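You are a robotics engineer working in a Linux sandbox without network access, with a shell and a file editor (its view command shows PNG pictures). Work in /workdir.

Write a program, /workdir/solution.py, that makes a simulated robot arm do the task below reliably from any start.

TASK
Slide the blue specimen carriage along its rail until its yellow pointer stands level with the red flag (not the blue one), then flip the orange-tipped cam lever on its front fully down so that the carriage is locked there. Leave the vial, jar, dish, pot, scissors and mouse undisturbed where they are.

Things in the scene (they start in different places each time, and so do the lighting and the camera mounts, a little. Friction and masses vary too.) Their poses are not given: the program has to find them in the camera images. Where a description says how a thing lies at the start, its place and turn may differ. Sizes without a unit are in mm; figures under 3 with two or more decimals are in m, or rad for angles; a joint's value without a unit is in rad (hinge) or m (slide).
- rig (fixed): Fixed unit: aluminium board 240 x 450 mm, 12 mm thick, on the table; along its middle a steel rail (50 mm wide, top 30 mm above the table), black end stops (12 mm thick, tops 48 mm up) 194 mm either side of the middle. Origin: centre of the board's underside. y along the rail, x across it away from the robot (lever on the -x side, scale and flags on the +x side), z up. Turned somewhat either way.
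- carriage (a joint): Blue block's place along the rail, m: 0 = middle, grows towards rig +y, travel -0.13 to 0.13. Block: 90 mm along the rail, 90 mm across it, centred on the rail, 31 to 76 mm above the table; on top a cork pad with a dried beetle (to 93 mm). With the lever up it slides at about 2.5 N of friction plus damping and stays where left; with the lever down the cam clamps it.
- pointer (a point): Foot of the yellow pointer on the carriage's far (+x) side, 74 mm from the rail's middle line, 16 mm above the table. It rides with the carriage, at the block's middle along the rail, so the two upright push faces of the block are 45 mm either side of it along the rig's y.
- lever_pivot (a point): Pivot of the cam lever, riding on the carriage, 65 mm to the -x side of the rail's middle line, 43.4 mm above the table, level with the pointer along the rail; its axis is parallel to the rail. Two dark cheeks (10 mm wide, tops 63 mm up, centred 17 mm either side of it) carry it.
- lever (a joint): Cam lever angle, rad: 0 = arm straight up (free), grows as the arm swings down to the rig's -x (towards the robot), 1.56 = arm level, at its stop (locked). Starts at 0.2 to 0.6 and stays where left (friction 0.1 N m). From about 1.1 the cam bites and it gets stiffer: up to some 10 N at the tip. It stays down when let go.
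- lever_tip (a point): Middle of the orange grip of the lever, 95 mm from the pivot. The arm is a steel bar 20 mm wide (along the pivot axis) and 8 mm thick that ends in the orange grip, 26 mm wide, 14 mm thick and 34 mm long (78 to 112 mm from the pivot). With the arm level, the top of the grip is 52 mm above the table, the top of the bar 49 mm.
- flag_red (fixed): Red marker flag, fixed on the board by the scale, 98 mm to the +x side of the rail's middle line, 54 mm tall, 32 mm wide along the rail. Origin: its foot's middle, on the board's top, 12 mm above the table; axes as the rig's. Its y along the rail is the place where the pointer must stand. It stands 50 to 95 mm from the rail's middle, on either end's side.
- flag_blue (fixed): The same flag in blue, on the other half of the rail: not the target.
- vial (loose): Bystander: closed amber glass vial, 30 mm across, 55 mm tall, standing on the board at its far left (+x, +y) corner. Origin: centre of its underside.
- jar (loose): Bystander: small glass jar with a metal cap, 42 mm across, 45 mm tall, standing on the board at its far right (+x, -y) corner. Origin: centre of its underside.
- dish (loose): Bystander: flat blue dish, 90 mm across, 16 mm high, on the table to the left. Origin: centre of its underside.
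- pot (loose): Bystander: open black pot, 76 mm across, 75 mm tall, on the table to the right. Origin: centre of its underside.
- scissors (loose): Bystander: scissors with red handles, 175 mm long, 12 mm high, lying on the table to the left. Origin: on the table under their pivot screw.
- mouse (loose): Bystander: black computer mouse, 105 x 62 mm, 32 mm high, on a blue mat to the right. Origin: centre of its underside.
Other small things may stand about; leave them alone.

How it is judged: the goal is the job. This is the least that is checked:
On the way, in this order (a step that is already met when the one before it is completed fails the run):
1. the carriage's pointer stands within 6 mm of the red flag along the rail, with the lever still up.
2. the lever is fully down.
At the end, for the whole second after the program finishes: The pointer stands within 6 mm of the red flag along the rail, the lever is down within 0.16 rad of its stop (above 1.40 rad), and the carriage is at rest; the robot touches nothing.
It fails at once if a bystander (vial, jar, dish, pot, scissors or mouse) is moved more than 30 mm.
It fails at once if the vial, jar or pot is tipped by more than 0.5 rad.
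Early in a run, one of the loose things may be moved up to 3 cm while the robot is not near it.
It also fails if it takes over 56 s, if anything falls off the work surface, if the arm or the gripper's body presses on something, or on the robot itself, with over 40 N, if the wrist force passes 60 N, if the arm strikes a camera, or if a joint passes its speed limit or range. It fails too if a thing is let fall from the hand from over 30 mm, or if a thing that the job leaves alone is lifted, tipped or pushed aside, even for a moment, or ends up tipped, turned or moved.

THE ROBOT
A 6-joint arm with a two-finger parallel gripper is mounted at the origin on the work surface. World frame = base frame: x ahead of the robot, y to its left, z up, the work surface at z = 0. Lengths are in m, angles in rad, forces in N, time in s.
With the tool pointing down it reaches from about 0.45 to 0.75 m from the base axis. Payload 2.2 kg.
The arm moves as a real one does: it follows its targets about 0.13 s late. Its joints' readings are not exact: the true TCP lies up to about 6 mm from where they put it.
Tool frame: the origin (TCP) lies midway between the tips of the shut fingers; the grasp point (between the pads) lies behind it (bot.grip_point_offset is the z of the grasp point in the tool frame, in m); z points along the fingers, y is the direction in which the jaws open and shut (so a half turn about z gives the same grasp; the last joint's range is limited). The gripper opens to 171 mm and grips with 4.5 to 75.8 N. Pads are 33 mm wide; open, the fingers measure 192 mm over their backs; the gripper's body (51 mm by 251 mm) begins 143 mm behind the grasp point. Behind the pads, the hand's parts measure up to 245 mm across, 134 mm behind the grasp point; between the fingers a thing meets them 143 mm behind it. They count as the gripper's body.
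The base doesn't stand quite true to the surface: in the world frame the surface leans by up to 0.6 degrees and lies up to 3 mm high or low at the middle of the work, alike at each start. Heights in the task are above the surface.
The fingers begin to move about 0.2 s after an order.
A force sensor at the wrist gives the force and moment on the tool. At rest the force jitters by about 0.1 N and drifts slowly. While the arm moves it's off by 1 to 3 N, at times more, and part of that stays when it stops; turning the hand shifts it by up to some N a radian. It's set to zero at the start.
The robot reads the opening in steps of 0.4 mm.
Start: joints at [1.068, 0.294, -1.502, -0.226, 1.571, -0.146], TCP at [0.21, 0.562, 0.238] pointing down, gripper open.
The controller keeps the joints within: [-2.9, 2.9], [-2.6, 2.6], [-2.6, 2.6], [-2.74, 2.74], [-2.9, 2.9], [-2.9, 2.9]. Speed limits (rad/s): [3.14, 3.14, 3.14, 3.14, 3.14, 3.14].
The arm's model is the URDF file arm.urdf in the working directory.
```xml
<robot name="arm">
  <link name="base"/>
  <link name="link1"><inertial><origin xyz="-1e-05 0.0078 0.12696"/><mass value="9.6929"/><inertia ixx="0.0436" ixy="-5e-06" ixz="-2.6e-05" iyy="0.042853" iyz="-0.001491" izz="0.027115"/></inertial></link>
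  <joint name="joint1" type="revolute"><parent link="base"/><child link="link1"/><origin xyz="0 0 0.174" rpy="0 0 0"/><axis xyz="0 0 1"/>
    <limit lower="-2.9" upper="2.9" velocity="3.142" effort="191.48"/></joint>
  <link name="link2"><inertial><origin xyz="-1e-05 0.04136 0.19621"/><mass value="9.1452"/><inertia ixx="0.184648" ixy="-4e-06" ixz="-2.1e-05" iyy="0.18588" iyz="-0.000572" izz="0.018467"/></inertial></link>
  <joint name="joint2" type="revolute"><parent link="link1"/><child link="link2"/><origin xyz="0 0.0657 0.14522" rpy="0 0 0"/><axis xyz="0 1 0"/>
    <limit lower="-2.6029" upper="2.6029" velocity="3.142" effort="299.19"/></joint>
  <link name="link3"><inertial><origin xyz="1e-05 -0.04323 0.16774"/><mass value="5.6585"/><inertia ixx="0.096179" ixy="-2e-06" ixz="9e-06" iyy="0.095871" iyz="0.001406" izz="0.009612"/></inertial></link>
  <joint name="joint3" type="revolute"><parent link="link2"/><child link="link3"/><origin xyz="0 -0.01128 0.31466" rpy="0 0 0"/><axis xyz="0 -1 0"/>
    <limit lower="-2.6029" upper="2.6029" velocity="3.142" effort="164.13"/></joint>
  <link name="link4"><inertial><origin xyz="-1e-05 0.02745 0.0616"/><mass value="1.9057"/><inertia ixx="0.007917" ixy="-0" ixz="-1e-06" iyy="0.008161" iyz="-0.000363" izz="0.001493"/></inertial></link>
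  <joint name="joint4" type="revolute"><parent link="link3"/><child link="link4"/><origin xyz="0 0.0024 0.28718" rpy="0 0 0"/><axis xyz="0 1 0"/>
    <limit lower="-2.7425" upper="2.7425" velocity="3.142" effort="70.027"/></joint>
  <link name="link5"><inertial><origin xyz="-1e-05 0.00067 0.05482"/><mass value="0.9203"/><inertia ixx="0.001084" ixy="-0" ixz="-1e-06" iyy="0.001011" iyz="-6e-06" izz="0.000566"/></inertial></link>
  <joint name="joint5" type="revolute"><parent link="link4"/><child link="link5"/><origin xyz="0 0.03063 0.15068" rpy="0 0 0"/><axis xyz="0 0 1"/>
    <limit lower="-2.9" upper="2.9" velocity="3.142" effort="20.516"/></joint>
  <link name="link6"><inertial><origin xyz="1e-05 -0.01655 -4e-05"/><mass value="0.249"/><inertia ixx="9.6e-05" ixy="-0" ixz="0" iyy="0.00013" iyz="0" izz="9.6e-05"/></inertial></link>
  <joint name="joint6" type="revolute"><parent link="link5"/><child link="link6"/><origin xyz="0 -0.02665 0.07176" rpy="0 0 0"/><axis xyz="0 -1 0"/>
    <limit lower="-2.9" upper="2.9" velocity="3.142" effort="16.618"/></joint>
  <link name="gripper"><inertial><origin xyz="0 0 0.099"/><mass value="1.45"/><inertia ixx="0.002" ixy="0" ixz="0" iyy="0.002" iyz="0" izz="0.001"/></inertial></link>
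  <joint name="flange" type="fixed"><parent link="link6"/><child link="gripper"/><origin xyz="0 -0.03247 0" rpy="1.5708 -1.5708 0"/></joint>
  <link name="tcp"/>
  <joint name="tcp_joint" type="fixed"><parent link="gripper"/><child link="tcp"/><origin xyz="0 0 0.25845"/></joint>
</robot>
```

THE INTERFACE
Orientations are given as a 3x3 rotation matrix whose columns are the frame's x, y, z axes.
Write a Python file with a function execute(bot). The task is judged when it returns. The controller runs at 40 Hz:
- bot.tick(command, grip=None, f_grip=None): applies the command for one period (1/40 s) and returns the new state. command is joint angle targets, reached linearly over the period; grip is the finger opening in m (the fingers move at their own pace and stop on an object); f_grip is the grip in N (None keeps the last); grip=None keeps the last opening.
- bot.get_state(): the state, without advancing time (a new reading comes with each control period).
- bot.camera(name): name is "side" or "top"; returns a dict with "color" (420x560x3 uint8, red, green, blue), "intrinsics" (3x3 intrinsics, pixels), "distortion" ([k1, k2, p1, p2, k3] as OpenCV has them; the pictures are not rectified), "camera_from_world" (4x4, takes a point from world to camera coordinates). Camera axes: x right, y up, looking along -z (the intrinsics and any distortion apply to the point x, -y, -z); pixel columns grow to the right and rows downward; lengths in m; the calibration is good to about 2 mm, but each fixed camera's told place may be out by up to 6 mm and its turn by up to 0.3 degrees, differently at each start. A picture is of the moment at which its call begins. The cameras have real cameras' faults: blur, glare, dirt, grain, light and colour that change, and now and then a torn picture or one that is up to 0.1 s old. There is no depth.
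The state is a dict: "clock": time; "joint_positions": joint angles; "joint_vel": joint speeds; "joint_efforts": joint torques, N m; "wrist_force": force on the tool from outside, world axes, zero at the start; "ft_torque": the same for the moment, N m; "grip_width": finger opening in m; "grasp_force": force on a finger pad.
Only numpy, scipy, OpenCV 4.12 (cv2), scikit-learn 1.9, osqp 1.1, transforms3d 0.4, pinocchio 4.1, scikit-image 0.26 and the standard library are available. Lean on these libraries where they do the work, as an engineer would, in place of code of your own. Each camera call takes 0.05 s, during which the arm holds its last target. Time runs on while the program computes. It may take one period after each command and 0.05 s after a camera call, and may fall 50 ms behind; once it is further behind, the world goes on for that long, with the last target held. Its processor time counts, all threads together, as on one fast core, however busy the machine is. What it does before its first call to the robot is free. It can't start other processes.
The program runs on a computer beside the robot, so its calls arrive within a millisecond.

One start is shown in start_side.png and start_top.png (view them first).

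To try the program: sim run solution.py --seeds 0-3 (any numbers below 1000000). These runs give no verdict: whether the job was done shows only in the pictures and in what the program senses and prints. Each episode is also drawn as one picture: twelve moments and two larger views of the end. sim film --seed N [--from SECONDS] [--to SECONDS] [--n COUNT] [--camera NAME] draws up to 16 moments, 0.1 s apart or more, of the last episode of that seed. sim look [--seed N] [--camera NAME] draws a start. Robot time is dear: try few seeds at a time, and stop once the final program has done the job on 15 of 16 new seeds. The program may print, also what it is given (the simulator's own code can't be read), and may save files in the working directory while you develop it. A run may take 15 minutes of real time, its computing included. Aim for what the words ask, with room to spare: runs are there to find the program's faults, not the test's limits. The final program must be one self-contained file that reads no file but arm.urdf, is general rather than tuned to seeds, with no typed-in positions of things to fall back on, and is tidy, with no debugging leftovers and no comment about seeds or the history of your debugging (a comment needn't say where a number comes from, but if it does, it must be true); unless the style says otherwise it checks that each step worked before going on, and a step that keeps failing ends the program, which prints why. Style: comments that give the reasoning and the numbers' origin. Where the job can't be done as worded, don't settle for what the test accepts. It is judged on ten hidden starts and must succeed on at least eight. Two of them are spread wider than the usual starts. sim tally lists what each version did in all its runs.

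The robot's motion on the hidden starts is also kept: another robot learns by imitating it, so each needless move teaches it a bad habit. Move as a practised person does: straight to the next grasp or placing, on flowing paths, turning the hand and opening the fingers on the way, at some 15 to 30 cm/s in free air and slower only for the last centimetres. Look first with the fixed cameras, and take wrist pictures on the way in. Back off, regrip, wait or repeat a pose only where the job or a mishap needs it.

```bash
cd /workdir; ls -la; cat arm.urdf | head -5; sim --help; nproc
```

View /workdir/start_side.png

View /workdir/start_top.png

```text
total 464
drwxr-xr-x  3 agent agent   4096 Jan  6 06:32 .
drwxr-xr-x 23 root  root    4096 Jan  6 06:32 ..
-rw-r--r--  1 agent agent   3069 Jan  1  1970 arm.urdf
drwxr-xr-x  2 agent agent   4096 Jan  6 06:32 pics
-rw-r--r--  1 agent agent 222789 Jan  1  1970 start_side.png
-rw-r--r--  1 agent agent 230603 Jan  1  1970 start_top.png
<robot name="arm">
  <link name="base"/>
  <link name="link1"><inertial><origin xyz="-1e-05 0.0078 0.12696"/><mass value="9.6929"/><inertia ixx="0.0436" ixy="-5e-06" ixz="-2.6e-05" iyy="0.042853" iyz="-0.001491" izz="0.027115"/></inertial></link>
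  <joint name="joint1" type="revolute"><parent link="base"/><child link="link1"/><origin xyz="0 0 0.174" rpy="0 0 0"/><axis xyz="0 0 1"/>
    <limit lower="-2.9" upper="2.9" velocity="3.142" effort="191.48"/></joint>
usage: sim [-h] {run,look,film,tally} ...

positional arguments:
  {run,look,film,tally}

options:
  -h, --help            show this help message and exit
4
```

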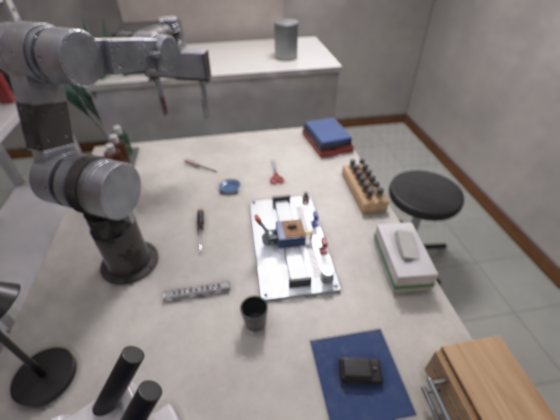

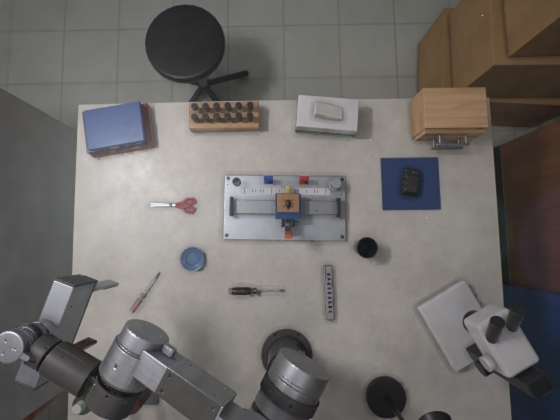

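```bash
cd /workdir; sim run --help; sim look --help; sim film --help; sim tally --help; ls pics; python3 -c "
import cv2
t=cv2.imread('start_top.png');s=cv2.imread('start_side.png')
a=cv2.resize(t[160:260,210:360],None,fx=7,fy=7,interpolation=cv2.INTER_CUBIC)
b=cv2.resize(s[180:310,220:370],None,fx=7,fy=7,interpolation=cv2.INTER_CUBIC)
import numpy as np
cv2.imwrite('z.png',np.vstack([a,b]))"; python3 -c "import matplotlib; print('mpl')"; python3 -c "import mujoco"
```

View /workdir/z.png

```text
usage: sim run [-h] [--seeds SEEDS] [--film] program

positional arguments:
  program

options:
  -h, --help     show this help message and exit
  --seeds SEEDS
  --film
usage: sim look [-h] [--seed SEED] [--camera CAMERA]

options:
  -h, --help       show this help message and exit
  --seed SEED
  --camera CAMERA
usage: sim film [-h] [--seed SEED] [--from START] [--to STOP] [--n N]
                [--camera CAMERA]

options:
  -h, --help       show this help message and exit
  --seed SEED
  --from START
  --to STOP
  --n N
  --camera CAMERA
usage: sim tally [-h] [program]

positional arguments:
  program

options:
  -h, --help  show this help message and exit
Traceback (most recent call last):
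  File "<string>", line 1, in <module>
    import matplotlib; print('mpl')
    ^^^^^^^^^^^^^^^^^
ModuleNotFoundError: No module named 'matplotlib'
```

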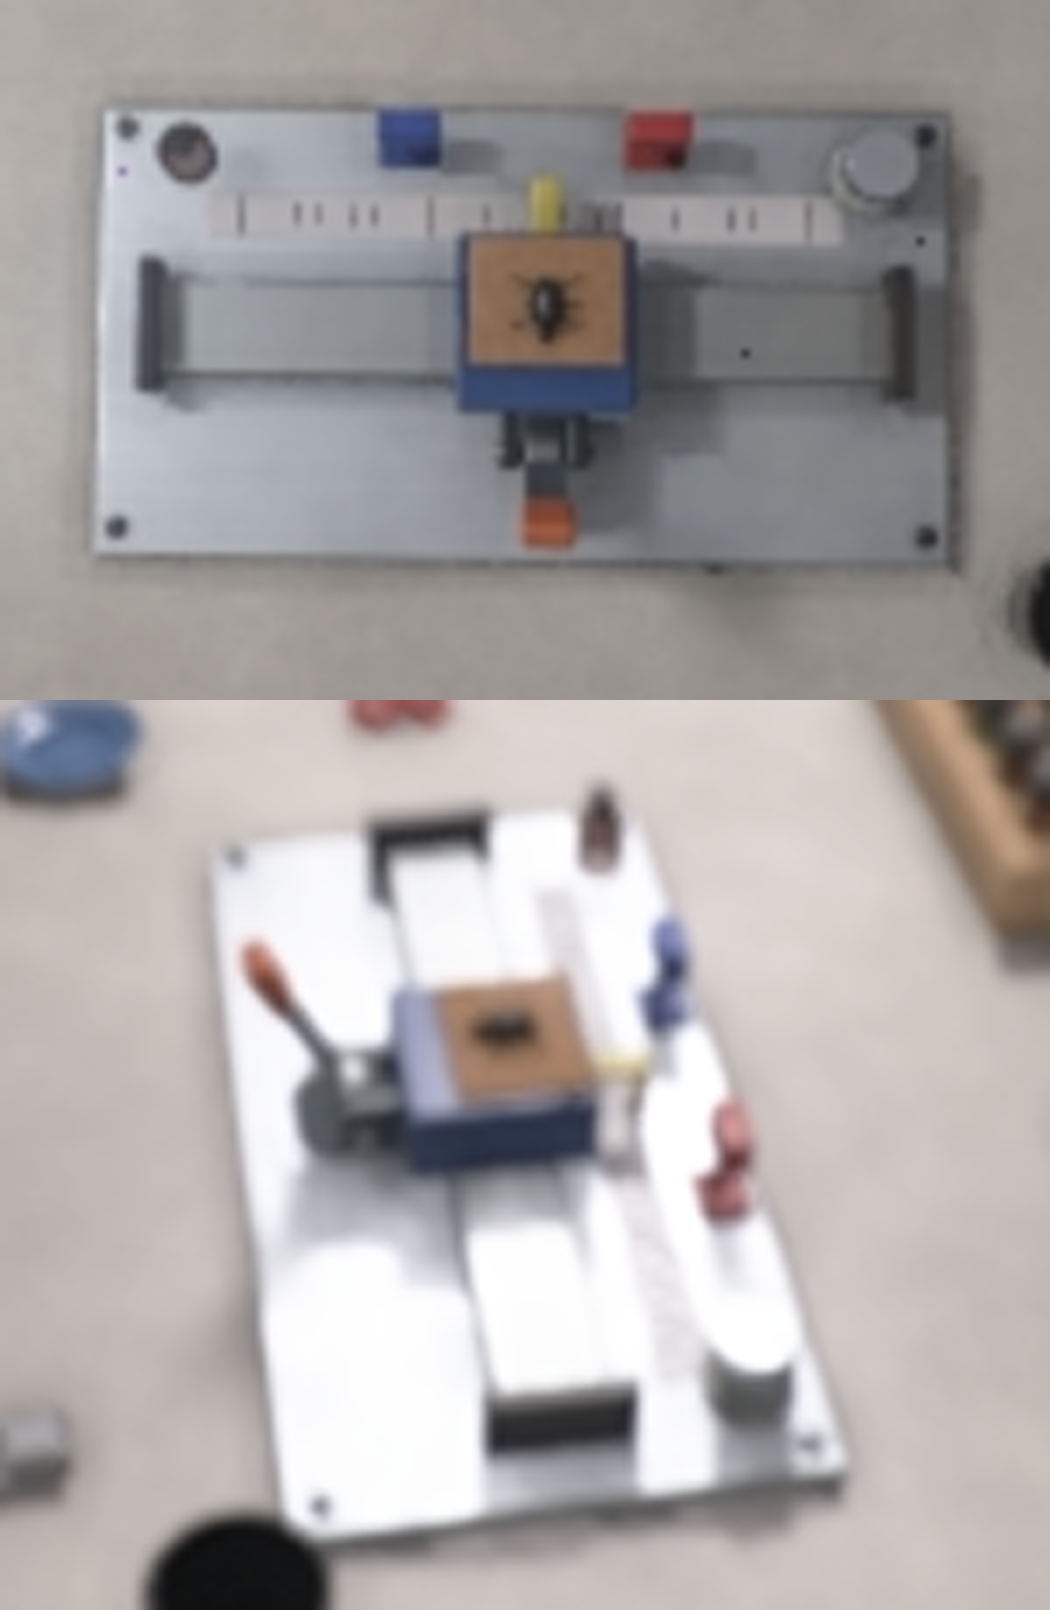

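```bash
cd /workdir; mkdir -p data; cat > grab.py <<'E'
import pickle, os, numpy as np, time
def execute(bot):
    d={'top':[],'side':[]}
    for i in range(3):
        for n in d: d[n].append(bot.camera(n))
    d['state']=bot.get_state()
    k=len(os.listdir('data'))
    pickle.dump(d,open('data/g%d_%d.pkl'%(time.time()*1000,os.getpid()),'wb'))
    np.set_printoptions(precision=4,suppress=True)
    print(d['state'],bot.grip_point_offset,[a for a in dir(bot) if a[0]!='_'])
    for n in ('top','side'): print({k:v for k,v in d[n][0].items() if k!='color'})
E
time sim run grab.py --seeds 0-1; ls data pics
```

```text
seed 0: ran (1.6 s)
  peaks (forces smoothed over 0.04 s; joint_speed as a share of its limit): {'wrist_N': 0.08, 'joint_speed': 0.0}
  printed:
    {'clock': 0.3, 'joint_positions': array([ 1.0676,  0.3021, -1.5023, -0.2204,  1.5709, -0.1463]), 'joint_vel': array([-0.0017,  0.0013,  0.0007, -0.003 , -0.0013,  0.0012]), 'joint_efforts': array([  0.2864, -43.5738,  30.417 ,  -6.3367,  -0.04  ,   0.0085]), 'wrist_force': array([-0.192 , -0.0845,  0.0103]), 'ft_torque': array([0.0091, 0.0029, 0.0009]), 'grasp_force': 0.0, 'grip_width': 0.17136} -0.0115 ['IKError', 'camera', 'get_state', 'grip_point_offset', 'tick']
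    {'intrinsics': array([[344.4525,   0.    , 272.1237],
           [  0.    , 343.56  , 211.4688],
           [  0.    ,   0.    ,   1.    ]]), 'distortion': array([-0.0514,  0.0538, -0.0002,  0.0007, -0.0175]), 'camera_from_world': array([[-0.0074, -1.    ,  0.0016,  0.0292],
           [ 0.9941, -0.0071,  0.1085, -0.5207],
           [-0.1085,  0.0023,  0.9941, -1.222 ],
           [ 0.    ,  0.    ,  0.    ,  1.    ]])}
    {'intrinsics': array([[342.6325,   0.    , 279.8675],
           [  0.    , 342.2387, 208.6337],
           [  0.    ,   0.    ,   1.    ]]), 'distortion': array([-0.0539,  0.0591, -0.0008,  0.0007, -0.0192]), 'camera_from_world': array([[ 0.9907, -0.1359,  0.0114, -0.5066],
           [ 0.082 ,  0.6599,  0.7468, -0.1366],
           [-0.109 , -0.7389,  0.6649, -1.13  ],
           [ 0.    ,  0.    ,  0.    ,  1.    ]])}
seed 1: ran (1.6 s)
  peaks (forces smoothed over 0.04 s; joint_speed as a share of its limit): {'wrist_N': 0.08, 'joint_speed': 0.0}
  printed:
    {'clock': 0.3, 'joint_positions': array([ 1.0676,  0.3021, -1.5023, -0.2204,  1.5709, -0.1463]), 'joint_vel': array([ 0.0002, -0.0005, -0.0011, -0.0001, -0.0006,  0.    ]), 'joint_efforts': array([  0.3   , -43.5175,  30.3406,  -6.2791,  -0.0774,   0.05  ]), 'wrist_force': array([-0.1544, -0.0512,  0.0355]), 'ft_torque': array([ 0.0055, -0.    ,  0.0018]), 'grasp_force': 0.0, 'grip_width': 0.17136} -0.0115 ['IKError', 'camera', 'get_state', 'grip_point_offset', 'tick']
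    {'intrinsics': array([[344.4525,   0.    , 272.1237],
           [  0.    , 343.56  , 211.4688],
           [  0.    ,   0.    ,   1.    ]]), 'distortion': array([-0.0514,  0.0538, -0.0002,  0.0007, -0.0175]), 'camera_from_world': array([[-0.0201, -0.9998, -0.0035,  0.0508],
           [ 0.9929, -0.0203,  0.1175, -0.5162],
           [-0.1176, -0.0012,  0.9931, -1.24  ],
           [ 0.    ,  0.    ,  0.    ,  1.    ]])}
    {'intrinsics': array([[342.6325,   0.    , 279.8675],
           [  0.    , 342.2387, 208.6337],
           [  0.    ,   0.    ,   1.    ]]), 'distortion': array([-0.0539,  0.0591, -0.0008,  0.0007, -0.0192]), 'camera_from_world': array([[ 0.9871, -0.1592, -0.0159, -0.4977],
           [ 0.1189,  0.6637,  0.7385, -0.1609],
           [-0.107 , -0.7309,  0.674 , -1.1313],
           [ 0.    ,  0.    ,  0.    ,  1.    ]])}
2 run
data:
g1799217196686_997.pkl
g1799217196949_996.pkl

pics:

real	0m13.262s
user	0m0.024s
sys	0m0.020s
```

```bash
cd /workdir; sed -i '/print(/d;/for n in (.top.,.side.): /d' grab.py; mv data/g*_996.pkl /tmp/a.pkl; mv data/g*_997.pkl /tmp/b.pkl
python3 - <<'E'
import pickle,shutil
for f in ('/tmp/a.pkl','/tmp/b.pkl'):
    d=pickle.load(open(f,'rb')); s=0 if abs(d['top'][0]['camera_from_world'][0,3]-0.0292)<1e-3 else 1
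    shutil.copy(f,'data/s%03d.pkl'%s)
E
for s in $(seq 2 19); do sim run grab.py --seeds $s >/dev/null; mv data/g*.pkl data/s$(printf %03d $s).pkl; done; ls data pics . 
python3 - <<'E'
import pickle,glob,cv2,numpy as np
fs=sorted(glob.glob('data/s*.pkl'))
for n,sl in (('top',np.s_[120:300,170:400]),('side',np.s_[160:340,180:410])):
    ims=[cv2.resize(pickle.load(open(f,'rb'))[n][0]['color'][sl][...,::-1],None,fx=2,fy=2,interpolation=cv2.INTER_CUBIC) for f in fs]
    cv2.imwrite('m_%s.png'%n,np.vstack([np.hstack(ims[i:i+4]) for i in range(0,20,4)]))
E
```

View /workdir/m_top.png

View /workdir/m_side.png

```text
.:
arm.urdf
data
grab.py
pics
start_side.png
start_top.png
z.png

data:
s000.pkl
s001.pkl
s002.pkl
s003.pkl
s004.pkl
s005.pkl
s006.pkl
s007.pkl
s008.pkl
s009.pkl
s010.pkl
s011.pkl
s012.pkl
s013.pkl
s014.pkl
s015.pkl
s016.pkl
s017.pkl
s018.pkl
s019.pkl

pics:
```

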